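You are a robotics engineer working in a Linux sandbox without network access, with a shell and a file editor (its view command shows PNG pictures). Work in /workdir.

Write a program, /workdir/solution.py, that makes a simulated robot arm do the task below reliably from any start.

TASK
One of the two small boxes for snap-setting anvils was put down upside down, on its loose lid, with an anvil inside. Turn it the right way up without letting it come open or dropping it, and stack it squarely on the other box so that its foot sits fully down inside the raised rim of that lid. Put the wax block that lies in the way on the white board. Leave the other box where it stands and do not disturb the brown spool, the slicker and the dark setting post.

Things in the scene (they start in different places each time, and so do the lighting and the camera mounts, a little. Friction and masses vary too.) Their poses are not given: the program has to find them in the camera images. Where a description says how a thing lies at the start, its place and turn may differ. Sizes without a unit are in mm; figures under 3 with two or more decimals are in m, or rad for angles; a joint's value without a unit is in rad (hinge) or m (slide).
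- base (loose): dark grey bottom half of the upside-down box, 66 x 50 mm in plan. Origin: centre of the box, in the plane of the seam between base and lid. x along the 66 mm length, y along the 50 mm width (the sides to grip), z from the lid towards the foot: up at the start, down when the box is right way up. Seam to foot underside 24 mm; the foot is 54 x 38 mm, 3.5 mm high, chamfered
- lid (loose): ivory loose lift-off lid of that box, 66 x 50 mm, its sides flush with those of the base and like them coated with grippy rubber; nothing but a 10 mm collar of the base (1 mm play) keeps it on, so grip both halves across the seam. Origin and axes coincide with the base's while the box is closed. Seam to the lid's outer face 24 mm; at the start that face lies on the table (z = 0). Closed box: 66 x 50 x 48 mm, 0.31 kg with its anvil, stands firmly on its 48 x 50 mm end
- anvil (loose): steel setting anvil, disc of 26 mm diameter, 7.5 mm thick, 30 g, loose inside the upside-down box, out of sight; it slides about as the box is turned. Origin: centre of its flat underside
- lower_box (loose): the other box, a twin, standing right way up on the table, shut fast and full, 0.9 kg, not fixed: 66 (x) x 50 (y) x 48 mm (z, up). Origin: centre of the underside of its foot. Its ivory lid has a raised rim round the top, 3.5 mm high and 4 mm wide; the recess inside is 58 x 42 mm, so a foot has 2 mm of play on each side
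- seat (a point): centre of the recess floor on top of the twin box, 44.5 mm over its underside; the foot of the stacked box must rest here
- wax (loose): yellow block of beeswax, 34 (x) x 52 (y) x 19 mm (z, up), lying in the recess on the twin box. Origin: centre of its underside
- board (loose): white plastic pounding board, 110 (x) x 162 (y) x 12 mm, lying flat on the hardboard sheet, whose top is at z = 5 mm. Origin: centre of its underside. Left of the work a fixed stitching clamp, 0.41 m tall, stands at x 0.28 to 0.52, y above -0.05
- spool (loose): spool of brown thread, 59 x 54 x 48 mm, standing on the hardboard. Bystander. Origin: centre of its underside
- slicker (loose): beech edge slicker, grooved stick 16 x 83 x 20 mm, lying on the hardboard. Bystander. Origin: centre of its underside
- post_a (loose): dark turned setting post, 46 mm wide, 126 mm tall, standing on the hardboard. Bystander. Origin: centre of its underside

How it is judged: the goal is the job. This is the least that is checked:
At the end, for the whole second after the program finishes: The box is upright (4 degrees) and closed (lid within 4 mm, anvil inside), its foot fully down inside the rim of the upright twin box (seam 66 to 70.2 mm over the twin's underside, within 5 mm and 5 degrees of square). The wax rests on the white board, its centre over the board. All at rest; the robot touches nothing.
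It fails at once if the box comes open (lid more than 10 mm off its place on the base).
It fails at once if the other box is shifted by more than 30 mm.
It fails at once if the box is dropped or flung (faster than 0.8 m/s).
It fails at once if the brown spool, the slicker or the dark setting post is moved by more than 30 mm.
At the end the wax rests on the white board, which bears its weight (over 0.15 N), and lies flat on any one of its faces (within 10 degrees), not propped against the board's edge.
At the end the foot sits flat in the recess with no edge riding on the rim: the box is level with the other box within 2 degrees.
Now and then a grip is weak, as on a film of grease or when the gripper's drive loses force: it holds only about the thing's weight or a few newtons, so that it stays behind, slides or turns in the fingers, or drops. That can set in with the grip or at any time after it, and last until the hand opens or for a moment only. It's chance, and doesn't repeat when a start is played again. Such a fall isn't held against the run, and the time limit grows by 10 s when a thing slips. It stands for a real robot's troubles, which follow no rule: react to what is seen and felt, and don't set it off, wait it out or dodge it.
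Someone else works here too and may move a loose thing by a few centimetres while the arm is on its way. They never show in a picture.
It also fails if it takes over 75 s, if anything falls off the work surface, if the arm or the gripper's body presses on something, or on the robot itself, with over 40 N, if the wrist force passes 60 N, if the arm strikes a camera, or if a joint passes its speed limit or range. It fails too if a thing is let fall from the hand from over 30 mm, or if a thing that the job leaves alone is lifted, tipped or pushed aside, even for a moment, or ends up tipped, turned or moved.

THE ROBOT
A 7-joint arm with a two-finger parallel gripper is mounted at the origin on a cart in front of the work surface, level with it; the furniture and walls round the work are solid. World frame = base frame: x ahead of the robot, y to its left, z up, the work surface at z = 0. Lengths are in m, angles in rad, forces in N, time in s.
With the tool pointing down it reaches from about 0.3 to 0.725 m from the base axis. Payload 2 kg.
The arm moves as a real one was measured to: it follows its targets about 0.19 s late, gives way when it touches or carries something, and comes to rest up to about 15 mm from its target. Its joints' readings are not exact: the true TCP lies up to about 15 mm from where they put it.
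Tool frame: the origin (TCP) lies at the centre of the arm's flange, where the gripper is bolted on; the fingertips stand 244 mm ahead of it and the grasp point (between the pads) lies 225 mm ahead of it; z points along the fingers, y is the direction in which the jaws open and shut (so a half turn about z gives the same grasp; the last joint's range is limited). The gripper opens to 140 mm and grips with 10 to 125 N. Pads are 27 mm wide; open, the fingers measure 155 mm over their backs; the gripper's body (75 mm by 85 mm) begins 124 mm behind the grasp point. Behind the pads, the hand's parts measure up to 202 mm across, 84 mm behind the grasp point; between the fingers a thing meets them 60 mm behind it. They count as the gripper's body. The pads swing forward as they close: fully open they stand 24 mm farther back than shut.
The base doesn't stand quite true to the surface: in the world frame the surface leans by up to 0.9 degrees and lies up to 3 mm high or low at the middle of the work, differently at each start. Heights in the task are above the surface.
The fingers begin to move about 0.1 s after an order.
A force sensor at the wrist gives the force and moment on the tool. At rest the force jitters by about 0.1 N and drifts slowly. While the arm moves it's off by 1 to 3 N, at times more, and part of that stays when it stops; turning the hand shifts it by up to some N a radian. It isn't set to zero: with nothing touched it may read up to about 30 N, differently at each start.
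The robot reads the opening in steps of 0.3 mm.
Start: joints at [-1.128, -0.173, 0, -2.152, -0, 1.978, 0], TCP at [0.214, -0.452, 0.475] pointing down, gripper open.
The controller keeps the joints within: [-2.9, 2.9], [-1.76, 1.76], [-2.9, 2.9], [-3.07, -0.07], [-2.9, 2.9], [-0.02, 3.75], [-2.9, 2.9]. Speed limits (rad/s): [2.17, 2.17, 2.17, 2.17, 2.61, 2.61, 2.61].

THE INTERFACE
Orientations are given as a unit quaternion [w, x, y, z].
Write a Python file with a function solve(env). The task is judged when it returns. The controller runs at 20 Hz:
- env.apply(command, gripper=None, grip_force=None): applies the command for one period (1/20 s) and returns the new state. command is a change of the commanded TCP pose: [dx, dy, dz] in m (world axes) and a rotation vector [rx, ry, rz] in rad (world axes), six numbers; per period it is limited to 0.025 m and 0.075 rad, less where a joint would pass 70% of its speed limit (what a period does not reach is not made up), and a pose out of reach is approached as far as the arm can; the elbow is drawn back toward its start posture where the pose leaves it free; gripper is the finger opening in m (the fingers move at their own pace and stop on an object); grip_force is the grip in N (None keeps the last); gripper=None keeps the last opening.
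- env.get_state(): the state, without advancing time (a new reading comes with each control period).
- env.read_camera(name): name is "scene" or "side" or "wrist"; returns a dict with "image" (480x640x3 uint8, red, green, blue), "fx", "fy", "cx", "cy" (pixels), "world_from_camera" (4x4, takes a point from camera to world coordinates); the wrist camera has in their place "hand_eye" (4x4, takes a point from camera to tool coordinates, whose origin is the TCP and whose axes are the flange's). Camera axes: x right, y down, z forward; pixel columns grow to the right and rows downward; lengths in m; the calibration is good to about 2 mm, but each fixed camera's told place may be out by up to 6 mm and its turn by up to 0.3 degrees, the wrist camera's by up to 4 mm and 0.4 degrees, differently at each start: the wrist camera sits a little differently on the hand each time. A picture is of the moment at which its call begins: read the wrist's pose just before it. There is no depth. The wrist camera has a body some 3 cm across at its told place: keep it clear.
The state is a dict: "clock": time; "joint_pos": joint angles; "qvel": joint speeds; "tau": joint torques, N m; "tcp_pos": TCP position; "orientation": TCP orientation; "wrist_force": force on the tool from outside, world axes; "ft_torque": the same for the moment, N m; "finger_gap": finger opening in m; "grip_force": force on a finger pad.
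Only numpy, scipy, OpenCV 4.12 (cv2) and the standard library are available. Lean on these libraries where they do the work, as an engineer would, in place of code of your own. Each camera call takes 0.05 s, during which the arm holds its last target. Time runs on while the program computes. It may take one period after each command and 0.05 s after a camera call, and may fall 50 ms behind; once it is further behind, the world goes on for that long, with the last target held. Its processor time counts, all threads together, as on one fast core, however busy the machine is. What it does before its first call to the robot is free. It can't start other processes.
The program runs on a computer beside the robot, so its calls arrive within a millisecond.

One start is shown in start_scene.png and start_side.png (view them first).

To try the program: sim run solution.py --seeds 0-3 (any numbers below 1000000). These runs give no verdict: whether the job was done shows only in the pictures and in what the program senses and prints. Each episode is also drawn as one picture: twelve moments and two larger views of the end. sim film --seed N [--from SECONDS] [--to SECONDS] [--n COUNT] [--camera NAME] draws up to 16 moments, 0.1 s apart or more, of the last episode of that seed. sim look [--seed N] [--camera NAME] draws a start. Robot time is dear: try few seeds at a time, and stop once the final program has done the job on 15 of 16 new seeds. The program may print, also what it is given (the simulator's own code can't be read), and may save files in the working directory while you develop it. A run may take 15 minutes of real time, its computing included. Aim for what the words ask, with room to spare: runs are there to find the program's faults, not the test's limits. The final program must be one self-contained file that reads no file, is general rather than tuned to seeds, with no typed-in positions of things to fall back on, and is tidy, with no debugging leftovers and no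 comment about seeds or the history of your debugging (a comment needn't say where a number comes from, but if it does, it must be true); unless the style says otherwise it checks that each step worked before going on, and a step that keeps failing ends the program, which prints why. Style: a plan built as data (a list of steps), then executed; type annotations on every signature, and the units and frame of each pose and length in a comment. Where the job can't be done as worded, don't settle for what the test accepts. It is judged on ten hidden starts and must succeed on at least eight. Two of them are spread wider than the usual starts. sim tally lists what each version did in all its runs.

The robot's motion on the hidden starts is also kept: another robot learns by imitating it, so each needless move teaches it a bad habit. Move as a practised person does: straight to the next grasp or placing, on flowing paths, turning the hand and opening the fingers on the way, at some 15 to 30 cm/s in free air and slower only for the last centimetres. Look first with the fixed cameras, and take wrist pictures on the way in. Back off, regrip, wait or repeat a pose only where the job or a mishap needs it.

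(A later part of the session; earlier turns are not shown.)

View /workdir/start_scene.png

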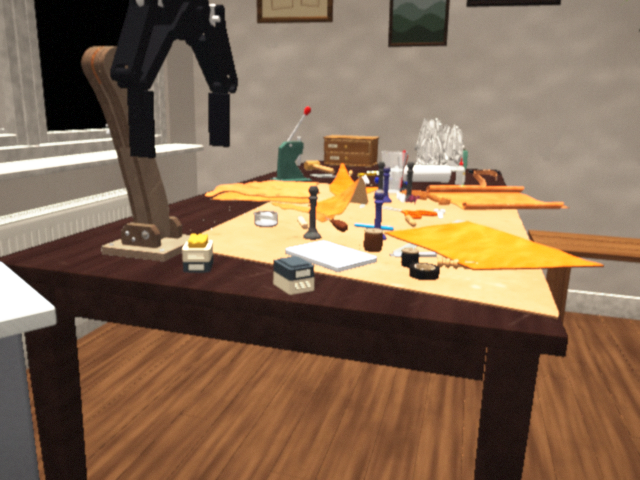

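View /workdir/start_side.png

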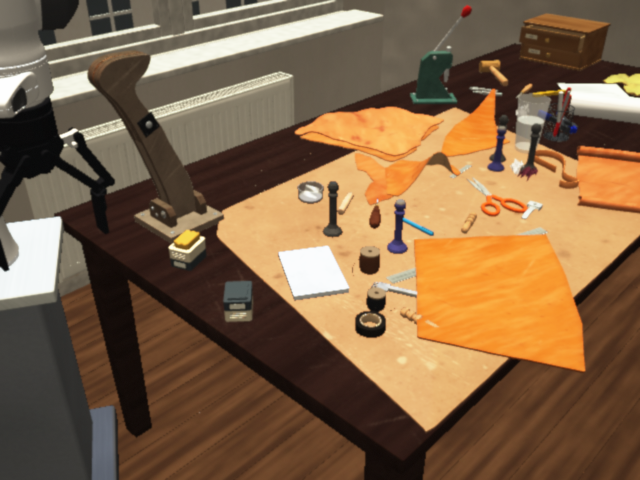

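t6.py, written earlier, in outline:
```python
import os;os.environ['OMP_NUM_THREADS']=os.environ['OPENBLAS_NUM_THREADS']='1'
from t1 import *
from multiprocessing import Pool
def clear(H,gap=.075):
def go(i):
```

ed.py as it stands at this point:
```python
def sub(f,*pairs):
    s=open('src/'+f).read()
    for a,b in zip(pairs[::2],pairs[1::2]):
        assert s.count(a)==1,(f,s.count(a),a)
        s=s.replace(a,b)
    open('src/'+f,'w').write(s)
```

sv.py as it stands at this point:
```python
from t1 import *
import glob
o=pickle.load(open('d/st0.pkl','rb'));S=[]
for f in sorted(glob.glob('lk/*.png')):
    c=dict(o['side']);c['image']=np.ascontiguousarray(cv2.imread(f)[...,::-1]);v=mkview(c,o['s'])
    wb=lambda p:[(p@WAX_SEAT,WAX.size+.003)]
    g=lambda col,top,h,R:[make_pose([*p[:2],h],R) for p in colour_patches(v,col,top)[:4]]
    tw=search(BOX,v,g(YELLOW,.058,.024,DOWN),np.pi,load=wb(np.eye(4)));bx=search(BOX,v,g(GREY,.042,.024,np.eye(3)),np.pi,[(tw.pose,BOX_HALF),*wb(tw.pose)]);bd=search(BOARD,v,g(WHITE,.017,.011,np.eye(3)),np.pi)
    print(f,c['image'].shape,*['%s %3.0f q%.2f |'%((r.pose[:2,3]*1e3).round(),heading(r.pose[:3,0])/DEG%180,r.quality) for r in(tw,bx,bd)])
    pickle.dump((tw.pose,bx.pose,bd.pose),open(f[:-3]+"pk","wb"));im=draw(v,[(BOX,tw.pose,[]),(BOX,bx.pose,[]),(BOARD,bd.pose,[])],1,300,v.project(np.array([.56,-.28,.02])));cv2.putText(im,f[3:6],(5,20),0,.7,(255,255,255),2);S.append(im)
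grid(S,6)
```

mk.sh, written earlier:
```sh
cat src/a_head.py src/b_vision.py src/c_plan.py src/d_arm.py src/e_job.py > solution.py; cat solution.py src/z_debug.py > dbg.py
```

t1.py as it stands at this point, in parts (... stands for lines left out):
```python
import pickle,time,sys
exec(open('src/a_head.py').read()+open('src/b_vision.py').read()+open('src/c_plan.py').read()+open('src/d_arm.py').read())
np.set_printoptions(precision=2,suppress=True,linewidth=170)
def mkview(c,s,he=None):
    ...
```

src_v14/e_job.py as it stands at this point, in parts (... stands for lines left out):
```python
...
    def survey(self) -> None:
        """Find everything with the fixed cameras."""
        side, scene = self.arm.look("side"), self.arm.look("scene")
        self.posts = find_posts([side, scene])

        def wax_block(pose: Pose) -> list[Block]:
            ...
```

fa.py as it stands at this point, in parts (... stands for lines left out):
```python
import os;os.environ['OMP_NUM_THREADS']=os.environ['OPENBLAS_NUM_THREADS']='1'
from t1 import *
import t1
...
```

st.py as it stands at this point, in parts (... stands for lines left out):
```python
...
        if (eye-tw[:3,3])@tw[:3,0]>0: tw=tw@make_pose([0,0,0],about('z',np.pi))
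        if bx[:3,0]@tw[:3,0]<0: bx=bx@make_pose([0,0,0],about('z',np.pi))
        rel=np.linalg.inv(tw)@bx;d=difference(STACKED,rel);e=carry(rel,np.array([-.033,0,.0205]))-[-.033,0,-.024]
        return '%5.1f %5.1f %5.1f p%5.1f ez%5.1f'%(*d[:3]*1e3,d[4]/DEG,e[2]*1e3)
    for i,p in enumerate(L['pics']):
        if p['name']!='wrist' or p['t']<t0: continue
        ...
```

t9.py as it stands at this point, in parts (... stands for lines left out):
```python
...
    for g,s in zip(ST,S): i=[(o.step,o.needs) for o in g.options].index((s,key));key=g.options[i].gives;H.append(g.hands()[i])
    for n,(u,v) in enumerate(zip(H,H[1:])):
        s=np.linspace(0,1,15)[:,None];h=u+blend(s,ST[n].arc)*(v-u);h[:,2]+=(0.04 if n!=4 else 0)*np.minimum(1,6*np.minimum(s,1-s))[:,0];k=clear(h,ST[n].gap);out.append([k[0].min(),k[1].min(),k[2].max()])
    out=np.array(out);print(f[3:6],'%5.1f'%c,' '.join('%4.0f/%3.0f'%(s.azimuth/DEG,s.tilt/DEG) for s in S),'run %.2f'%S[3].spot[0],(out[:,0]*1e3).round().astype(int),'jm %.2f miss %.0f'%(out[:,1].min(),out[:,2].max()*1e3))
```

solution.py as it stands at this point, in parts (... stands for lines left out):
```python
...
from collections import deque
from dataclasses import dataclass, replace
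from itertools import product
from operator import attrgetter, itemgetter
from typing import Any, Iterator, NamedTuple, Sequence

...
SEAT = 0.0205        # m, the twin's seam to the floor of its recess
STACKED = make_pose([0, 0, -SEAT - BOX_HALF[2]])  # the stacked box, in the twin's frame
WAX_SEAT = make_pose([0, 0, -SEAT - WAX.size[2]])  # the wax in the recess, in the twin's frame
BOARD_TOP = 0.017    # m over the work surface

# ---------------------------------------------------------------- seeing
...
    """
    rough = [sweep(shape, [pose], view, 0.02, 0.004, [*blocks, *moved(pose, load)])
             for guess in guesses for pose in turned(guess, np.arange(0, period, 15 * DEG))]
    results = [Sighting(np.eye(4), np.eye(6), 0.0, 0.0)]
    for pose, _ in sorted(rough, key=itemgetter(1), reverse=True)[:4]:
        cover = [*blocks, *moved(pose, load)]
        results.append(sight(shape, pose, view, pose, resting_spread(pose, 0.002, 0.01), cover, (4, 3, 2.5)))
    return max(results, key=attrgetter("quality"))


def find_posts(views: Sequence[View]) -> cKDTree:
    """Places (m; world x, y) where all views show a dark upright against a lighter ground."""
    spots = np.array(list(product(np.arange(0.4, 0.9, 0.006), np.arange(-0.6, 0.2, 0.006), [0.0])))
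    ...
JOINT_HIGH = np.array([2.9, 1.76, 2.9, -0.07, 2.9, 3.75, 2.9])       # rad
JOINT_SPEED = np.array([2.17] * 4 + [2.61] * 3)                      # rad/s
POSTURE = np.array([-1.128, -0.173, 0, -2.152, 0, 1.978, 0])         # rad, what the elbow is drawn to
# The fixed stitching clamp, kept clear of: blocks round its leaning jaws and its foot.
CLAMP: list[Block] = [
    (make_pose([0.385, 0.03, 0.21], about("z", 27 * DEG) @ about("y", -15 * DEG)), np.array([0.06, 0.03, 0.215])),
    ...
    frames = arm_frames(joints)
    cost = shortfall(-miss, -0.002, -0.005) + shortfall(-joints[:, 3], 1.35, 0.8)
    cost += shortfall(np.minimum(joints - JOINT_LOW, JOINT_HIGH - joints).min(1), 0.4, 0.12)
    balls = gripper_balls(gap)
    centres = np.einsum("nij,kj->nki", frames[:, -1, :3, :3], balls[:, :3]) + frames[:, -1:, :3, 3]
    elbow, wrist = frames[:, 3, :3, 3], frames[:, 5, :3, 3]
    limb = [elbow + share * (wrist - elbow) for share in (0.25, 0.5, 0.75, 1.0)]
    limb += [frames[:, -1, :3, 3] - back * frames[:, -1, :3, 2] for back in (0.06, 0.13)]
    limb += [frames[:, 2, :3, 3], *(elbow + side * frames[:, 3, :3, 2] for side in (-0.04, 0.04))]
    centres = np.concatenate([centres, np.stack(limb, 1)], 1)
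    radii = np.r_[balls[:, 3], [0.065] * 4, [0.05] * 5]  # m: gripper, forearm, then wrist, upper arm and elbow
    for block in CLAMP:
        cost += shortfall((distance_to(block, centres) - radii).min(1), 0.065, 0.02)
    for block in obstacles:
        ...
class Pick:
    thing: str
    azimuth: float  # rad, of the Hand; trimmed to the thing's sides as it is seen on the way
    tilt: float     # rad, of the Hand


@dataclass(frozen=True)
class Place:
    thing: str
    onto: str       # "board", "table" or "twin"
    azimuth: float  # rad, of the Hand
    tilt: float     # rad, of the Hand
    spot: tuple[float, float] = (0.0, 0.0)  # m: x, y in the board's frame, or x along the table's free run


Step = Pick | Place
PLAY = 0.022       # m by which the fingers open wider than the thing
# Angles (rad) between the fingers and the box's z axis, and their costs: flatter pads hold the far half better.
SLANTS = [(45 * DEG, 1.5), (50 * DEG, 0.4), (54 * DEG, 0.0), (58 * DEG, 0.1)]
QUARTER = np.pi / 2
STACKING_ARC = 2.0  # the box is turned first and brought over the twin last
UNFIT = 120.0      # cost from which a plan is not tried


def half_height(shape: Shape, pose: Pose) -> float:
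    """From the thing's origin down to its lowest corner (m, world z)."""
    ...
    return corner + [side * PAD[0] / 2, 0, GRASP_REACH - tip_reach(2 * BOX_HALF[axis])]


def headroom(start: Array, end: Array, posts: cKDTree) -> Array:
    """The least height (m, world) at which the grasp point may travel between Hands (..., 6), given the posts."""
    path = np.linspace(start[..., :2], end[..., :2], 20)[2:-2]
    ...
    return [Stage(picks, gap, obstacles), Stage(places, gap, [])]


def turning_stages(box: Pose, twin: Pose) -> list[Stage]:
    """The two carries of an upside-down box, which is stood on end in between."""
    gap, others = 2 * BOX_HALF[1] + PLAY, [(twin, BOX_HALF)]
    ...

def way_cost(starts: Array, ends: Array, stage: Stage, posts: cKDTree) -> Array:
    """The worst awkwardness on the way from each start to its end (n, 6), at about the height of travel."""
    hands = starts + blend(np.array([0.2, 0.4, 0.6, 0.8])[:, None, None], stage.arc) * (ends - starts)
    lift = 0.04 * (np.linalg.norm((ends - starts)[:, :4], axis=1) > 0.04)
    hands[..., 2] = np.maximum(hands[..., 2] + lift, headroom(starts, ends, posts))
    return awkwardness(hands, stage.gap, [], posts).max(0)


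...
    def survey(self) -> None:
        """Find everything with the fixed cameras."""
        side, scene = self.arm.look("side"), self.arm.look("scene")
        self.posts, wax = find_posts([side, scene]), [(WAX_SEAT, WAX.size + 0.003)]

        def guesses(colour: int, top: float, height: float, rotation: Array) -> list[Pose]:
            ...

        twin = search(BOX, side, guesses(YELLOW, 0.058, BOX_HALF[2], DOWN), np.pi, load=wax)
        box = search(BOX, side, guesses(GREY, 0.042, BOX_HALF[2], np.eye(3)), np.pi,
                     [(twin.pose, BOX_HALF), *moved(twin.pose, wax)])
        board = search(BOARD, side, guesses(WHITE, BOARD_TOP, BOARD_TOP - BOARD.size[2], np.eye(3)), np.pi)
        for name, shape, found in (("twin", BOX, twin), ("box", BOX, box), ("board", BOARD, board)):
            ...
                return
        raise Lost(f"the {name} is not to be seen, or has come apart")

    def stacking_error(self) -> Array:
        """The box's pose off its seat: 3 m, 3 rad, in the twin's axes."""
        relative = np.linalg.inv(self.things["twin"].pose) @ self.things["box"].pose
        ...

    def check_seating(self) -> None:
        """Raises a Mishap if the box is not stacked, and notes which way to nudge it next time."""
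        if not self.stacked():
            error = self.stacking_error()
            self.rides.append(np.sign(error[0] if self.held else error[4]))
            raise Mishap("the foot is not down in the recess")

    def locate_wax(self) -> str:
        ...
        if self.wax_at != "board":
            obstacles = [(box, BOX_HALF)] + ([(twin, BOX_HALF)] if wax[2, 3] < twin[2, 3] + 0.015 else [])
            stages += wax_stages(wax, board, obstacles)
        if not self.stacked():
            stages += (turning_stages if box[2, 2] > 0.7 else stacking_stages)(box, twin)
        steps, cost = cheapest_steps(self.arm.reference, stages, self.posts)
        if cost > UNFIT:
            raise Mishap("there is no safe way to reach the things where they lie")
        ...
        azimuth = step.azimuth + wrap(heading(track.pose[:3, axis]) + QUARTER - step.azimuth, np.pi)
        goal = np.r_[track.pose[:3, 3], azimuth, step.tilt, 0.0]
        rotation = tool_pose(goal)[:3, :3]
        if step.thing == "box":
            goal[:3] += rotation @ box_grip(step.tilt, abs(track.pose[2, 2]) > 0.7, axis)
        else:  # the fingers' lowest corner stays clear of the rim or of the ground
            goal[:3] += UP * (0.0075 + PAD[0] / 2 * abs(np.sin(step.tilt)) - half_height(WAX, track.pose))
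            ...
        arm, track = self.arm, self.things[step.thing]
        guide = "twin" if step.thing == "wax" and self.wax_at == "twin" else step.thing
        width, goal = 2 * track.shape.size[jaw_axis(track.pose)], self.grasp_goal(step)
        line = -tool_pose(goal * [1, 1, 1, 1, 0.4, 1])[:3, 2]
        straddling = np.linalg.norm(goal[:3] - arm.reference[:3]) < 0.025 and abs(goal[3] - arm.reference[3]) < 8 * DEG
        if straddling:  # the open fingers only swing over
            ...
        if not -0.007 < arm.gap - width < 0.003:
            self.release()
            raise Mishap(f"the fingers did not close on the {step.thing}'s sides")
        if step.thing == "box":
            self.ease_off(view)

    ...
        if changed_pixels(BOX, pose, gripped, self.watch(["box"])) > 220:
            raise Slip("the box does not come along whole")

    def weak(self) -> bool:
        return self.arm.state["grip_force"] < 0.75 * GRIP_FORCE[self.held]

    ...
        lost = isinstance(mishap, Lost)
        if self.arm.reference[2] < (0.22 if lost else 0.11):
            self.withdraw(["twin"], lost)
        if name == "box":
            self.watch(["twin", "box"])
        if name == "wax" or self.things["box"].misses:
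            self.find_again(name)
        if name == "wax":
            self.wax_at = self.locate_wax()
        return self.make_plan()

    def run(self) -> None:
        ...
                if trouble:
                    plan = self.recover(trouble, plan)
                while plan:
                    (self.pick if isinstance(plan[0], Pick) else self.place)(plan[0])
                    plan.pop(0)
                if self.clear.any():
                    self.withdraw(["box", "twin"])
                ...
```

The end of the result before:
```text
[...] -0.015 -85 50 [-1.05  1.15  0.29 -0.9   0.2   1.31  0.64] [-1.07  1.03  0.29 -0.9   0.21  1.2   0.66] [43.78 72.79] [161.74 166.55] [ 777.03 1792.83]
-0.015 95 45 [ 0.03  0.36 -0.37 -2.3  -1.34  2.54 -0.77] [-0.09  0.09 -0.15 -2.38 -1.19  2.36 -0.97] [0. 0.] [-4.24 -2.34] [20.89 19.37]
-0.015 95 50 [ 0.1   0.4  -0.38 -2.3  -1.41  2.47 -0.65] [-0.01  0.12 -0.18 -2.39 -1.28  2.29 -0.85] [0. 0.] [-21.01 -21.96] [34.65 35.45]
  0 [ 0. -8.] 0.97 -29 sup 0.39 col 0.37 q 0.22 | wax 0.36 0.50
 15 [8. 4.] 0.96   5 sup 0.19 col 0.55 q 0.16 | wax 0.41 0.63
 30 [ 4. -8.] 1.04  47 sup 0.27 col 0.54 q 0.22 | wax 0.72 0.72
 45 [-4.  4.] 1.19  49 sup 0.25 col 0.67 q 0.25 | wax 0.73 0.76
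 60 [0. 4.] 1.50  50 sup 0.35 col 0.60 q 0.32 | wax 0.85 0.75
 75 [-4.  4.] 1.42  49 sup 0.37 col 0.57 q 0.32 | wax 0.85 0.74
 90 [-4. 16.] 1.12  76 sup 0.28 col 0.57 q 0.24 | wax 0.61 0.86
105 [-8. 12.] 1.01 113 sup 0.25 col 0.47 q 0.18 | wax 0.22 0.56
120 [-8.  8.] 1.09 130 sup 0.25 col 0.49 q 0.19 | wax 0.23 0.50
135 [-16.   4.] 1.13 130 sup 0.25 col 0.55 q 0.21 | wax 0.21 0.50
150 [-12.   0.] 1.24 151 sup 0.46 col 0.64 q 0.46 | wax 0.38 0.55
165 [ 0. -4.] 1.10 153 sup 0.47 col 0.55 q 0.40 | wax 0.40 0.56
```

```bash
cd /workdir; cat > eb4.py <<'E'
from t6 import *
def cl(q):
    F=arm_frames(q);w=F[:,5,:3,3];e=F[:,3,:3,3];y=F[:,4,:3,1];z=F[:,4,:3,2]
    return [round(float(distance_to(CLAMP[0],p).min()-r)*1e3) for p,r in((w,.065),(e+.75*(w-e),.065),(e+.5*(w-e),.065),(w+.06*y,.06),(w+.07*y-.1*z,.04),(w-.06*y,.06))]
for k in range(3,24):
    L=pickle.load(open(f'd/run{k}.pkl','rb'));print(k,cl(np.array([t['q'] for t in L['tick']])))
tw,bx,bd=pickle.load(open('lk/2003.pk','rb'));h=np.r_[bx[:3,3]+[0,-.015,0],95*DEG,45*DEG,0];h[:3]+=tool_pose(h)[:3,:3]@box_grip(45*DEG,True,1)
for s,t in((.1,38),(.1,42),(.1,45),(0,45)):
    up=h.copy();up[4]=t*DEG;up[:3]+=-tool_pose(h*[1,1,1,1,.4,1])[:3,2]*s;print(s,t,cl(postures(up[None])[0]))
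E
python3 eb4.py
```

```text
3 [136, 80, 40, 97, 51, 169]
4 [145, 80, 44, 104, 58, 196]
5 [63, 45, 42, 45, 47, 94]
6 [85, 62, 58, 64, 59, 109]
7 [144, 105, 78, 124, 106, 176]
8 [82, 59, 95, 61, 56, 94]
9 [82, 60, 60, 62, 59, 101]
10 [93, 66, 43, 72, 72, 138]
11 [135, 76, 41, 97, 51, 185]
12 [106, 72, 67, 105, 91, 123]
13 [82, 60, 58, 61, 57, 75]
14 [73, 60, 47, 51, 60, 116]
15 [56, 57, 62, 25, 48, 86]
16 [96, 67, 67, 90, 82, 113]
17 [174, 124, 72, 152, 109, 201]
18 [65, 44, 68, 58, 68, 99]
19 [86, 59, 75, 82, 74, 100]
20 [54, 38, 70, 43, 64, 91]
21 [151, 90, 59, 106, 67, 206]
22 [125, 63, 35, 84, 35, 177]
23 [140, 85, 52, 109, 72, 181]
0.1 38 [47, 18, 69, 3, -2, 102]
0.1 42 [36, 7, 62, -6, -10, 89]
0.1 45 [28, -3, 56, -12, -16, 78]
0 45 [70, 18, -5, 31, 2, 118]
```

```bash
cd /workdir; python3 - <<'E'
from ed import sub
sub('c_plan.py','''    limb += [frames[:, -1, :3, 3] - back * frames[:, -1, :3, 2] for back in (0.06, 0.13)]
    limb += [frames[:, 2, :3, 3], *(elbow + side * frames[:, 3, :3, 2] for side in (-0.04, 0.04))]
    centres = np.concatenate([centres, np.stack(limb, 1)], 1)
    radii = np.r_[balls[:, 3], [0.065] * 4, [0.05] * 5]  # m: gripper, forearm, then wrist, upper arm and elbow
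''','','''    elbow, wrist = frames[:, 3, :3, 3], frames[:, 5, :3, 3]
    limb = [elbow + share * (wrist - elbow) for share in (0.25, 0.5, 0.75, 1.0)]
''','','''    balls = gripper_balls(gap)
    centres = np.einsum("nij,kj->nki", frames[:, -1, :3, :3], balls[:, :3]) + frames[:, -1:, :3, 3]
''','''    balls = np.array(ARM_BALLS + [(6, *ball) for ball in gripper_balls(gap)])
    links, radii = frames[:, balls[:, 0].astype(int)], balls[:, 4]
    centres = np.einsum("nkij,kj->nki", links[..., :3, :3], balls[:, 1:4]) + links[..., :3, 3]
''','''# The fixed stitching clamp''','''# Balls round upper arm, elbow, forearm and wrist: link, then x, y, z in its frame and radius (m).
ARM_BALLS = [(2, 0, 0, 0, 0.05), (3, 0, 0, -0.04, 0.05), (3, 0, 0, 0.04, 0.05), (3, -0.062, 0.096, 0, 0.065),
             (3, -0.041, 0.192, 0, 0.065), (3, -0.062, 0.288, 0, 0.065), (4, 0, 0, 0, 0.065), (4, 0, 0.06, 0, 0.06),
             (4, 0, 0.07, -0.1, 0.04), (6, 0, 0, -0.06, 0.05), (6, 0, 0, -0.13, 0.05)]
# The fixed stitching clamp'''.replace('(3, -0.062, 0.096, 0, 0.065)','(3, -0.06, 0.096, 0, 0.065)').replace('(3, -0.041, 0.192, 0, 0.065), (3, -0.062, 0.288, 0, 0.065)','(4, 0, 0, -0.2, 0.055), (4, 0, 0.03, -0.1, 0.045)'),
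'''    tilt: float     # rad, of the Hand


@dataclass(frozen=True)
class Place:''','''    tilt: float     # rad, of the Hand
    lift: bool = True


@dataclass(frozen=True)
class Twist:
    """Turn the gripped thing about the vertical where it lies."""
    thing: str
    azimuth: float  # rad, of the Hand at the end
    tilt: float     # rad, of the Hand


@dataclass(frozen=True)
class Place:''','Step = Pick | Place','Step = Pick | Twist | Place',
'UNFIT = 120.0      # cost from which a plan is not tried','AWKWARD = 15.0     # cost from which twisting the box first is considered\nUNFIT = 60.0       # cost from which a plan is not tried',
'def headroom(','''def approach_line(hand: Hand) -> Array:
    """Unit vector(s), world axes, from a grasp back along the way the hand closes in: steeper than the fingers."""
    return -tool_pose(hand * [1, 1, 1, 1, 0.4, 1])[..., :3, 2]


def headroom(''','def turning_stages(','''def twisting_stages(box: Pose, twin: Pose, angle: float) -> list[Stage]:
    """A turn (rad) of the upside-down box on the spot. The lid stays on the table, so a steep grip will do."""
    gap, others = 2 * BOX_HALF[1] + PLAY, [(twin, BOX_HALF)]
    picks, twists = [], []
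    for index, (turn, tilt) in enumerate(product(azimuths(box, 1), (15 * DEG, 30 * DEG))):
        grip = box_grip(tilt, True, 1)
        picks.append(Option(Pick("box", turn, tilt, False), box[:3, 3], grip, 5.0, 0, index))
        twists.append(Option(Twist("box", turn + angle, tilt), box[:3, 3], grip, 0.0, index, 0))
    return [Stage(picks, gap, others), Stage(twists, gap, others)]


def turning_stages(''','''    hands = starts + blend(np.array([0.2, 0.4, 0.6, 0.8])[:, None, None], stage.arc) * (ends - starts)
    lift = 0.04 * (np.linalg.norm((ends - starts)[:, :4], axis=1) > 0.04)
    hands[..., 2] = np.maximum(hands[..., 2] + lift, headroom(starts, ends, posts))
''','''    shares = np.array([0.25, 0.5, 0.75, 0.95])[:, None, None]
    hands = starts + blend(shares, stage.arc) * (ends - starts)
    standoff = 0.08 * approach_line(ends) if isinstance(stage.options[0].step, Pick) else 0.03 * UP
    travels = np.linalg.norm((ends - starts)[:, :4], axis=1, keepdims=True) > 0.04
    hands[..., :3] += travels * (shares * standoff + (1 - shares) * 0.05 * UP)
    hands[..., 2] = np.maximum(hands[..., 2], headroom(starts, ends, posts))
''')
sub('b_vision.py','''    for pose, _ in sorted(rough''','''    for pose, _ in sorted(rough''')
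s=open('src/b_vision.py').read();i=s.index('    results = [Sighting(np.eye(4)');j=s.index('def find_posts')
s=s[:i]+'''    results = [(Sighting(np.eye(4), np.eye(6), 0.0, 0.0), 0.0)]
    for pose, _ in sorted(rough, key=itemgetter(1), reverse=True)[:4]:
        cover = [*blocks, *moved(pose, load)]
        pose, score = sweep(shape, turned(pose, np.array([0, -5, 5]) * DEG), view, 0.003, 0.0015, cover)
        found = sight(shape, pose, view, pose, resting_spread(pose, 0.002, 0.01), cover, (4, 3, 2.5))
        results.append((found, score + found.quality))
    return max(results, key=itemgetter(1))[0]


'''+s[j:]
open('src/b_vision.py','w').write(s)
sub('a_head.py','import attrgetter, itemgetter','import itemgetter')
sub('b_vision.py','BOARD_TOP = 0.017 ','WAX_LOAD = [(WAX_SEAT, WAX.size + 0.003)]          # what it may hide of the twin\nBOARD_TOP = 0.017 ')
sub('e_job.py','self.posts, wax = find_posts([side, scene]), [(WAX_SEAT, WAX.size + 0.003)]','self.posts = find_posts([side, scene])','load=wax)','load=WAX_LOAD)','moved(twin.pose, wax)','moved(twin.pose, WAX_LOAD)',
'line = -tool_pose(goal * [1, 1, 1, 1, 0.4, 1])[:3, 2]','line = approach_line(goal)','''        if step.thing == "box":
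            self.ease_off(view)''','''        if step.thing == "box" and step.lift:
            self.ease_off(view)''',
'''        if not self.stacked():
            stages += (turning_stages if box[2, 2] > 0.7 else stacking_stages)(box, twin)
        steps, cost = cheapest_steps(self.arm.reference, stages, self.posts)
''','''        upside_down = box[2, 2] > 0.7
        carries = [] if self.stacked() else (turning_stages if upside_down else stacking_stages)(box, twin)
        steps, cost = cheapest_steps(self.arm.reference, stages + carries, self.posts)
        for angle in (-35 * DEG, 35 * DEG) if upside_down and cost > AWKWARD else ():
            carries = twisting_stages(box, twin, angle) + turning_stages(turned(box, [angle])[0], twin)
            twisted = cheapest_steps(self.arm.reference, stages + carries, self.posts)
            steps, cost = min((steps, cost), twisted, key=itemgetter(1))
''','''    def weak(self)''','''    def twist(self, step: Twist) -> None:
        """Turn the gripped box about its upright axis at an even height, let go, and see that it has turned."""
        arm, track = self.arm, self.things[step.thing]
        start, centre, begun = arm.reference, track.pose[:3, 3], arm.clock
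        angle, arm.load = step.azimuth - start[3], 0.0
        duration = max(abs(angle) / TURN_SPEED, 0.4)
        while arm.clock < begun + duration + LAG:
            if np.linalg.norm(arm.push) > KNOCK:
                raise Slip("the box does not turn freely")
            turn = angle * ease((arm.clock + PERIOD - begun) / duration)
            arm.follow(np.r_[centre + about("z", turn) @ (start[:3] - centre), start[3] + turn, start[4:]])
        self.release()
        self.watch([step.thing])
        if track.misses or abs(wrap(heading(track.pose[:3, 0]) - step.azimuth, np.pi)) > 8 * DEG:
            raise Mishap("the box has not turned with the hand")

    def weak(self)''','''                    (self.pick if isinstance(plan[0], Pick) else self.place)(plan[0])
''','''                    {Pick: self.pick, Twist: self.twist, Place: self.place}[type(plan[0])](plan[0])
''','''    def stacking_error(self)''','''    def find_twin_again(self) -> None:
        """Look for the twin, with the wax still on it, at any turn round where it was thought to be."""
        pose = self.things["twin"].pose
        guesses = [make_pose([x, y, 0]) @ pose for x, y in product((-0.04, 0.0, 0.04), repeat=2)]
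        found = search(BOX, self.arm.look("wrist"), guesses, np.pi, self.things["box"].blocks(), WAX_LOAD)
        if found.quality < 0.5:
            raise Lost("the twin is not to be seen")
        self.things["twin"] = Track(BOX, found.pose)

    def stacking_error(self)''','''        if name == "box":
            self.watch(["twin", "box"])
        if name == "wax" or self.things["box"].misses:
            self.find_again(name)
        if name == "wax":
            self.wax_at = self.locate_wax()
''','''        self.watch(["twin", "box"] if name == "box" else ["twin"])
        if self.wax_at == "twin" and self.things["twin"].misses:
            self.find_twin_again()
        if name == "wax" or self.things["box"].misses:
            self.find_again(name)
        if name == "wax":
            self.wax_at = self.locate_wax()
''')
E
sh mk.sh; grep -n -A4 'Balls round upper' solution.py; mv lk0/* lk/; python3 sv.py > sv2.txt; cat sv2.txt | cut -c1-140
cat > t9.py <<'E'
import os;os.environ['OMP_NUM_THREADS']=os.environ['OPENBLAS_NUM_THREADS']='1'
from t1 import *
import glob
from multiprocessing import Pool
start=np.array([.214,-.452,.25,-1.128,0,0]);posts=cKDTree(np.array([[.76,-.14],[.86,-.21]]))
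def clq(j,gap=.072):
    frames=arm_frames(j);balls = np.array(ARM_BALLS + [(6, *ball) for ball in gripper_balls(gap)]);links, radii = frames[:, balls[:, 0].astype(int)], balls[:, 4]
    c = np.einsum("nkij,kj->nki", links[..., :3, :3], balls[:, 1:4]) + links[..., :3, 3]
    return np.min([(distance_to(b,c)-radii).min(1) for b in CLAMP],0)
def go(a):
    name,(tw,box,bd)=a;t=time.process_time();W=wax_stages(tw@WAX_SEAT,bd,[(box,BOX_HALF)]);ST=W+turning_stages(box,tw);S,c=cheapest_steps(start,ST,posts);c0=c
    for an in (-35*DEG,35*DEG) if c>AWKWARD else ():
        T=W+twisting_stages(box,tw,an)+turning_stages(turned(box,[an])[0],tw);s2,c2=cheapest_steps(start,T,posts)
        if c2<c: S,c,ST=s2,c2,T
    t=time.process_time()-t;H=[start];key=0;out=[]
    for g,s in zip(ST,S): i=[(o.step,o.needs) for o in g.options].index((s,key));key=g.options[i].gives;H.append(g.hands()[i])
    for n,(u,v) in enumerate(zip(H,H[1:])):
        s=np.linspace(0,1,12)[:,None];h=u+blend(s,ST[n].arc)*(v-u);so=.08*approach_line(v) if isinstance(S[n],Pick) else .035*UP
        h[:,:3]+=(np.linalg.norm((v-u)[:4])>.04)*(s*so+(1-s)*.05*UP);h=np.vstack([h,v]);j,m=postures(h);out.append([clq(j,ST[n].gap).min(),np.minimum(j-JOINT_LOW,JOINT_HIGH-j).min(),m.max()])
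    out=np.array(out);return out[:,0].min(),c,len(S),' '.join(map(str,(name,'%5.1f %5.1f'%(c0,c),' '.join('%4.0f/%3.0f'%(s.azimuth/DEG,s.tilt/DEG) for s in S),(out[:,0]*1e3).round().astype(int),'jm %.2f miss %.0f t%.1f'%(out[:,1].min(),out[:,2].max()*1e3,t))))
def rnd(i):
    rng=np.random.default_rng(i)
    def rp():
        y=rng.uniform(-.48,-.12);return np.array([.44+(-.2-y)*.33+rng.uniform(-.035,.035),y,.024])
    while 1:
        a,b=rp(),rp()
        if np.linalg.norm(a-b)>.095:break
    ya,yb=rng.uniform(10,105,2)
    return '%s %3.0f %s %3.0f'%(a[:2],ya,b[:2],yb),(make_pose(b,about('z',yb*DEG)@DOWN),make_pose(a,about('z',ya*DEG)),make_pose([rng.uniform(.59,.71),rng.uniform(-.22,.0),.011],about('z',rng.uniform(70,130)*DEG)))
if __name__=='__main__':
  with Pool(4) as P:
    for r in P.map(go,[(f[3:7],pickle.load(open(f,'rb'))) for f in sorted(glob.glob('lk/*.pk'))]): print(r[3])
    R=P.map(go,[rnd(i) for i in range(300)]);print('twists',sum(r[2]>6 for r in R),'unfit',sum(r[1]>UNFIT for r in R))
    for r in sorted(R)[:22]: print(r[3])
  for k in range(3,24): L=pickle.load(open(f'd/run{k}.pkl','rb'));print(k,round(clq(np.array([t['q'] for t in L['tick']])).min()*1e3),end='; ')
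E
python3 t9.py
```

```text
646:# Balls round upper arm, elbow, forearm and wrist: link, then x, y, z in its frame and radius (m).
647-ARM_BALLS = [(2, 0, 0, 0, 0.05), (3, 0, 0, -0.04, 0.05), (3, 0, 0, 0.04, 0.05), (3, -0.06, 0.096, 0, 0.065),
648-             (4, 0, 0, -0.2, 0.055), (4, 0, 0.03, -0.1, 0.045), (4, 0, 0, 0, 0.065), (4, 0, 0.06, 0, 0.06),
649-             (4, 0, 0.07, -0.1, 0.04), (6, 0, 0, -0.06, 0.05), (6, 0, 0, -0.13, 0.05)]
650-# The fixed stitching clamp, kept clear of: blocks round its leaning jaws and its foot.
lk/1013.png (480, 640, 3) [ 540. -480.]  46 q0.54 | [ 508. -351.]  60 q0.54 | [623. -90.] 120 q0.71 |
lk/2003.png (480, 640, 3) [ 423. -164.]  56 q0.61 | [ 498. -339.]  96 q0.72 | [ 617. -104.]  84 q0.81 |
lk/2005.png (480, 640, 3) [ 512. -455.]  50 q0.31 | [ 453. -236.]  57 q0.37 | [ 608. -115.]  91 q0.43 |
lk/500.png (480, 640, 3) [ 432. -239.]  62 q0.66 | [ 492. -373.]  63 q0.76 | [ 648. -222.]  94 q0.55 |
lk/501.png (480, 640, 3) [ 514. -354.]  66 q0.62 | [ 465. -177.]  65 q0.75 | [ 678. -122.] 108 q0.60 |
lk/502.png (480, 640, 3) [ 466. -337.]  53 q0.52 | [ 515. -413.]  66 q0.53 | [ 629. -160.] 107 q0.67 |
lk/503.png (480, 640, 3) [ 451. -178.]  61 q0.39 | [ 479. -332.]  54 q0.61 | [ 631. -126.]  80 q0.73 |
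lk/504.png (480, 640, 3) [ 452. -207.]  81 q0.75 | [ 543. -432.]  48 q0.79 | [ 672. -176.] 104 q0.61 |
lk/505.png (480, 640, 3) [ 459. -233.]  53 q0.44 | [ 529. -388.]  69 q0.63 | [620. -11.]  85 q0.63 |
lk/506.png (480, 640, 3) [ 520. -348.]  64 q0.51 | [ 441. -249.]  36 q0.60 | [ 652. -252.]  71 q0.55 |
lk/507.png (480, 640, 3) [ 509. -468.]  41 q0.63 | [ 445. -196.]  46 q0.79 | [ 625. -117.]  77 q0.87 |
lk/508.png (480, 640, 3) [ 488. -253.]  51 q0.67 | [ 503. -394.]  33 q0.77 | [605. -36.] 105 q0.58 |
lk/509.png (480, 640, 3) [ 453. -172.]  58 q0.41 | [ 546. -448.]  47 q0.53 | [ 619. -100.]  78 q0.80 |
lk/510.png (480, 640, 3) [ 516. -443.]  65 q0.44 | [ 439. -167.]  66 q0.74 | [616. -31.]  74 q0.85 |
lk/511.png (480, 640, 3) [ 494. -390.]  33 q0.67 | [ 396. -177.]  58 q0.72 | [612. -80.]  87 q0.82 |
lk/512.png (480, 640, 3) [ 523. -458.]  55 q0.65 | [ 494. -345.]  47 q0.80 | [ 633. -130.] 119 q0.57 |
lk/513.png (480, 640, 3) [ 433. -192.]  63 q0.43 | [ 520. -374.]  67 q0.76 | [ 673. -198.]  92 q0.57 |
lk/514.png (480, 640, 3) [ 535. -452.]  33 q0.54 | [ 462. -290.]  28 q0.74 | [ 657. -181.]  96 q0.60 |
lk/515.png (480, 640, 3) [ 475. -288.]  52 q0.67 | [ 548. -408.]  80 q0.78 | [ 664. -245.]  95 q0.69 |
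lk/516.png (480, 640, 3) [ 440. -177.]  53 q0.55 | [ 521. -367.]  56 q0.56 | [ 697. -135.]  92 q0.43 |
lk/517.png (480, 640, 3) [ 445. -212.]  33 q0.58 | [ 484. -336.]  34 q0.79 | [655. -21.] 120 q0.43 |
lk/518.png (480, 640, 3) [ 509. -453.]  53 q0.58 | [ 454. -285.]  42 q0.79 | [ 617. -161.] 114 q0.78 |
lk/519.png (480, 640, 3) [ 528. -431.]  43 q0.68 | [ 422. -225.]  70 q0.72 | [ 651. -216.]  80 q0.68 |
lk/520.png (480, 640, 3) [ 498. -354.]  41 q0.59 | [ 467. -230.]  60 q0.60 | [ 710. -142.]  97 q0.56 |
lk/521.png (480, 640, 3) [ 423. -232.]  51 q0.40 | [ 448. -342.]  34 q0.52 | [ 591. -113.] 113 q0.64 |
lk/522.png (480, 640, 3) [ 427. -254.]  33 q0.60 | [ 516. -347.]  64 q0.67 | [ 681. -121.]  74 q0.72 |
lk/523.png (480, 640, 3) [459. -76.]  62 q0.37 | [ 520. -388.]  44 q0.70 | [ 678. -168.]  92 q0.54 |
lk/524.png (480, 640, 3) [430. -85.]  75 q0.62 | [ 531. -351.]  60 q0.75 | [659.  20.] 133 q0.54 |
lk/525.png (480, 640, 3) [ 465. -259.]  41 q0.51 | [ 505. -350.]  56 q0.77 | [678. -28.] 116 q0.68 |
lk/526.png (480, 640, 3) [ 531. -410.]  56 q0.36 | [ 436. -109.]  82 q0.78 | [635. -20.]  90 q0.56 |
lk/527.png (480, 640, 3) [ 390. -150.]  70 q0.28 | [ 472. -296.]  48 q0.65 | [661. -57.] 119 q0.55 |
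lk/528.png (480, 640, 3) [ 529. -387.]  49 q0.55 | [ 435. -190.]  47 q0.82 | [ 684. -188.]  75 q0.68 |
lk/529.png (480, 640, 3) [ 529. -385.]  78 q0.70 | [ 436. -233.]  53 q0.81 | [612. -92.]  92 q0.74 |
lk/530.png (480, 640, 3) [ 437. -182.]  56 q0.59 | [ 497. -379.]  46 q0.65 | [636. -41.] 128 q0.58 |
lk/531.png (480, 640, 3) [ 510. -449.]  55 q0.44 | [ 413. -156.]  58 q0.66 | [ 602. -191.]  89 q0.60 |
lk/532.png (480, 640, 3) [ 482. -374.]  74 q0.62 | [ 438. -188.] 107 q0.46 | [ 597. -184.] 110 q0.56 |
lk/533.png (480, 640, 3) [ 498. -424.]  50 q0.75 | [ 439. -293.]  27 q0.83 | [611. -45.]  96 q0.67 |
lk/534.png (480, 640, 3) [ 541. -388.]  49 q0.66 | [ 481. -263.]  53 q0.80 | [617. -43.] 105 q0.65 |
lk/535.png (480, 640, 3) [ 538. -426.]  41 q0.72 | [ 516. -299.]  65 q0.75 | [ 678. -156.]  83 q0.62 |
1013  10.2  10.2 -134/  0 -134/  0 -120/ 50 -120/-40 -120/ 36   46/-54 [125  58  68  51  54 154] jm 0.67 miss 0 t0.2
2003  68.3  13.5 -124/ 18  -94/ 18  -84/ 15 -119/ 15 -119/ 54   21/-36   21/ 36   56/-54 [ 55  65 104 157 177  77  69  74] jm 0.31 miss 0 t1.4
2005   7.7   7.7 -130/  0 -130/  0 -123/ 54   17/-36   17/ 36   50/-54 [149  60  68  80  65  82] jm 0.56 miss 0 t0.2
500.   6.7   6.7 -118/  0 -118/  0 -117/ 54 -117/-36 -117/ 36   62/-54 [ 58  70 106  64  68 115] jm 0.39 miss 0 t0.2
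501.  10.0  10.0 -114/  9 -114/  9 -115/ 58   25/-32   25/ 36   66/-54 [169  82 102  22  37  46] jm 0.47 miss 0 t0.2
502.  10.3  10.3 -127/  0 -127/  0 -114/ 45 -114/-45 -114/ 36   53/-54 [134  65  72  58  58 138] jm 0.52 miss 0 t0.2
503.   7.3   7.3 -119/ 18 -119/ 18 -126/ 54   34/-36   34/ 36   61/-54 [87 89 96 99 71 68] jm 0.37 miss 0 t0.2
504.   7.9   7.9  -99/  9 -129/  9 -132/ 54 -132/-36 -132/ 36   81/-54 [ 80  86 107  64  65  89] jm 0.38 miss 0 t0.2
505.  11.3  11.3 -127/ 18  -97/ 18 -111/ 45 -111/-45 -111/ 36   53/-54 [121  62  72  54  54 123] jm 0.41 miss 0 t0.2
506.   7.9   7.9 -116/  0 -116/  0 -144/ 58   16/-32   16/ 36   64/-54 [152  90 108  26  63  67] jm 0.39 miss 0 t0.1
507.   7.6   7.6 -139/  0 -139/  0 -134/ 54 -134/-36 -134/ 36   41/-54 [147  61  60  80  80 136] jm 0.64 miss 0 t0.2
508.   8.8   8.8 -129/ 18  -99/ 18 -147/ 54 -127/-36 -127/ 36   51/-54 [139  66  78  81  81 117] jm 0.46 miss 0 t0.1
509.   8.5   8.5 -122/ 18 -122/ 18 -133/ 54 -133/-36 -133/ 36   58/-54 [77 59 70 68 68 58] jm 0.36 miss 0 t0.2
510.   7.8   7.8 -115/ 18 -115/ 18 -114/ 54 -134/-36 -134/ 40 -115/-50 [161  53  65  57  62  40] jm 0.60 miss 0 t0.2
511.   8.3   8.3 -147/  9 -117/  9 -122/ 58   18/-32   18/ 36   33/-54 [182  59  69  52  81  95] jm 0.47 miss 0 t0.1
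512.   8.2   8.2 -125/  0 -125/  0 -133/ 54 -133/-36 -133/ 45 -125/-45 [142  63  70  74  74  37] jm 0.65 miss 0 t0.1
513.   8.5   8.5 -117/  9 -117/  9 -113/ 50 -113/-40 -113/ 36   63/-54 [ 56  65 108  60  63 111] jm 0.35 miss 0 t0.2
514.   7.4   7.4 -147/  0 -147/  0 -152/ 54   28/-36   28/ 36   33/-54 [135  76  92  94  72  92] jm 0.61 miss 0 t0.2
515.   9.3   9.3   52/  0   52/  0   80/ 45   60/-45   60/ 36   52/-54 [100  85  31  50  69  89] jm 0.48 miss 0 t0.3
516.   8.1   8.1 -127/ 18 -127/ 18 -124/ 54 -124/-36 -124/ 36   53/-54 [ 70  78 114  71  71  81] jm 0.34 miss 0 t0.2
517.   9.1   9.1 -147/ 18 -117/ 18 -146/ 54   34/-36   34/ 36   33/-54 [ 72  63  75 118  72  93] jm 0.32 miss 0 t0.2
518.   7.4   7.4 -127/  0 -127/  0 -138/ 54 -138/-36 -138/ 45 -127/-45 [151  58  66  66  68  41] jm 0.56 miss 0 t0.2
519.   7.0   7.0 -137/  0 -137/  0 -110/ 54   30/-36   30/ 36   43/-54 [145  84 105 100  74  93] jm 0.65 miss 0 t0.2
520.  11.7  11.7 -139/  0 -139/  0 -120/ 50 -160/-40 -160/ 36   41/-54 [156  60  79  48  48  29] jm 0.26 miss 0 t0.2
521.   7.6   7.6 -129/  9 -129/  9 -146/ 54   34/-36   34/ 36   51/-54 [ 80  56  68 117  88  94] jm 0.36 miss 0 t0.1
522.   7.5   7.5 -147/  0 -147/  0 -116/ 54 -116/-36 -116/ 36   33/-54 [67 64 86 52 55 72] jm 0.34 miss 0 t0.1
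523.  36.3  36.3 -118/ 18 -118/ 18 -136/ 54 -116/-36 -116/ 36   62/-54 [ -5   7 124  81  81  31] jm 0.32 miss 0 t0.6
524.  29.1  29.1 -105/ 18  -75/ 18 -120/ 54 -120/-36 -120/ 36   75/-54 [ 9 23 71 69 70 37] jm 0.30 miss 0 t0.8
525.   8.4   8.4 -139/ 18 -109/ 18 -124/ 54 -124/-36 -124/ 36   41/-54 [126  54  71  65  68  84] jm 0.41 miss 0 t0.2
526.   8.4   8.4 -124/ 18  -94/ 18  -98/ 54   42/-36   42/ 36   56/-54 [167  61  65  67  65  69] jm 0.66 miss 0 t0.2
527.   8.9   8.9 -110/ 18 -110/ 18 -132/ 54   28/-36   28/ 36   70/-54 [48 58 78 88 71 81] jm 0.27 miss 0 t0.2
528.   7.4   7.4 -131/  0 -131/  0 -133/ 58   27/-32   27/ 36   49/-54 [156  67  87  52  65  68] jm 0.52 miss 0 t0.2
529.  10.6  10.6 -102/  9 -102/  9 -127/ 54 -147/-36 -147/ 45 -102/-45 [154  60  72  45  48  27] jm 0.42 miss 0 t0.2
530.   8.3   8.3 -124/ 18 -124/ 18 -134/ 54   26/-36   26/ 36   56/-54 [ 78  61  70 106  71  92] jm 0.34 miss 0 t0.2
531.   6.9   6.9 -125/  0 -125/  0 -122/ 54 -142/-36 -142/ 40 -125/-50 [152  67  74  57  67  33] jm 0.51 miss 0 t0.2
532.   7.4   7.4 -106/  0 -106/  0  -73/ 54   27/-36   27/ 40   74/-50 [167  60  68  60  59  56] jm 0.52 miss 0 t0.2
533.   9.0   9.0 -130/  9 -100/  9 -153/ 54 -153/-36 -153/ 45 -130/-45 [177  56  67  77  76  47] jm 0.39 miss 0 t0.1
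534.   8.4   8.4 -131/  0 -131/  0 -127/ 54   33/-36   33/ 36   49/-54 [150  40  48  72  59  61] jm 0.57 miss 0 t0.1
535.  10.0  10.0 -139/  0 -139/  0 -115/ 45   25/-45   25/ 32   41/-58 [140  74  97  83  64  81] jm 0.63 miss 0 t0.1
twists 33 unfit 12
[ 0.42 -0.12]  75 [ 0.44 -0.24]  22 143.4 143.4 -158/ 18  -98/ 18 -105/ 45   15/-45   15/ 36   22/-54 [ 74  63  72 -58 -58 -13] jm 0.02 miss 0 t0.8
[ 0.42 -0.13]  55 [ 0.46 -0.25]  22 129.9 129.9 -158/ 18 -128/ 18 -125/ 45   15/-45   15/ 36   22/-54 [ 90  59  64 -54 -52  -7] jm 0.01 miss 0 t0.6
[ 0.39 -0.15]  74 [ 0.45 -0.24]  14 125.0 107.6 -166/  0 -106/  0 -106/ 15  -71/ 15  -71/ 45    9/-45    9/ 45   14/-45 [ 61  57  58  63  67 -39 -40   4] jm 0.01 miss 0 t0.6
[ 0.41 -0.18]  30 [ 0.46 -0.28]  47  55.1  55.1 -133/  0 -133/  0 -150/ 45   10/-45   10/ 40   47/-50 [ 89  57  54 -39 -20  24] jm 0.01 miss 0 t0.5
[ 0.44 -0.13]  81 [ 0.47 -0.27] 104  95.6  95.6  -76/ 18  -76/ 18  -99/ 45 -159/-45 -159/ 45  104/-45 [166  64  70 -29 -37   7] jm 0.12 miss 0 t0.5
[ 0.43 -0.12]  84 [ 0.46 -0.25]  37 129.8 129.1 -143/ 18 -113/ 18  -96/ 30 -131/ 30 -131/ 50 -151/-40 -151/ 45 -143/-45 [115  64  75  51  51 -33 -36  -5] jm 0.18 miss 0 t0.7
[ 0.52 -0.36]  11 [ 0.38 -0.13]  22  67.7  67.7 -158/ 18  -98/ 18 -169/ 54   31/-36   31/ 32   22/-58 [-34  -8  74 114  78  51] jm 0.05 miss 0 t0.7
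[ 0.47 -0.34]  41 [ 0.41 -0.12]  22  62.7  62.7   22/ 18  -98/ 18 -139/ 54   21/-36   21/ 32   22/-58 [-29 -22  69 108  92  40] jm 0.09 miss 0 t0.6
[ 0.41 -0.17]  49 [ 0.45 -0.27]  87  65.8  65.8  -93/  0 -123/  0 -131/ 54 -171/-36 -171/ 45   87/-45 [ 78  73  94   2 -27  12] jm 0.07 miss 0 t0.5
[ 0.45 -0.14]  83 [ 0.42 -0.23]  81  94.4  94.4  -99/  9  -99/  9  -97/ 45 -157/-45 -157/ 45   81/-45 [ 92  83  95 -21 -22 -12] jm 0.16 miss 0 t0.5
[ 0.51 -0.48]  22 [ 0.43 -0.12]  31  53.7  53.7 -149/ 18  -89/ 18 -158/ 54   22/-36   22/ 36   31/-54 [-22  -6  75 122  67  46] jm 0.25 miss 0 t1.0
[ 0.4  -0.16]  59 [ 0.45 -0.26]  39  69.2  69.2 -141/  0 -141/  0 -121/ 45 -161/-45 -161/ 45 -141/-45 [ 77  67  68  -9 -21  12] jm 0.13 miss 0 t0.5
[ 0.45 -0.14]  17 [ 0.48 -0.28]  34  78.6  78.6 -146/  0 -146/  0 -163/ 50 -143/-40 -143/ 45 -146/-45 [ 96  61  18 -20 -17  20] jm 0.12 miss 0 t0.8
[ 0.41 -0.17]  78 [ 0.48 -0.26]  97  62.0  62.0  -83/  9  -83/  9 -102/ 45 -162/-45 -162/ 45   97/-45 [130  52  71  -8 -16  22] jm 0.13 miss 0 t0.6
[ 0.42 -0.13]  39 [ 0.49 -0.28]  86  58.1  55.7  -94/  9 -124/  9 -141/ 30 -106/ 30 -106/ 50 -166/-40 -166/ 45   86/-45 [146  68  50  52  75  -5 -13  29] jm 0.11 miss 0 t0.9
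[ 0.48 -0.22]  24 [ 0.41 -0.12]  43  41.5  41.5 -137/ 18  -77/ 18 -156/ 58   24/-32   24/ 36   43/-54 [-11   8  82  22  46  50] jm 0.26 miss 0 t0.5
[ 0.44 -0.16]  32 [ 0.44 -0.28]  44  47.0  47.0 -136/  9 -136/  9 -148/ 54 -148/-36 -148/ 45 -136/-45 [112  64  64   4 -11  13] jm 0.27 miss 0 t0.6
[ 0.42 -0.13]  73 [ 0.47 -0.31]  15  27.9  27.9   15/  0  -15/  0 -107/ 54 -167/-36 -167/ 36   15/-54 [120  53  73  15  22 -10] jm 0.15 miss 0 t0.6
[ 0.43 -0.21]  20 [ 0.52 -0.34] 103  43.1  43.1  -77/  0 -137/  0 -160/ 58   20/-32   20/ 45  -77/-45 [149  63  60  16  35  -8] jm 0.32 miss 0 t0.5
[ 0.49 -0.33] 100 [ 0.49 -0.43]  18  62.7  33.9   18/  0   18/  0  -80/ 15 -115/ 15   65/ 45   25/-45   25/ 36   18/-54 [172  64  86 162  -8  -1  62  80] jm 0.56 miss 0 t1.4
[ 0.51 -0.35]  48 [ 0.39 -0.13]  43  32.6  32.6 -137/ 18 -107/ 18 -132/ 54   28/-36   28/ 36   43/-54 [ -6  15 140  90  70  67] jm 0.24 miss 0 t0.6
[ 0.46 -0.19]  15 [ 0.46 -0.29]  46  15.0  15.0 -134/  0 -134/  0 -165/ 54 -165/-36 -165/ 40   46/-50 [100  87  92  17  21  -5] jm 0.16 miss 0 t0.2
3 47; 4 58; 5 45; 6 27; 7 63; 8 56; 9 46; 10 27; 11 51; 12 83; 13 34; 14 51; 15 25; 16 34; 17 88; 18 58; 19 53; 20 43; 21 67; 22 35; 23 52;
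```

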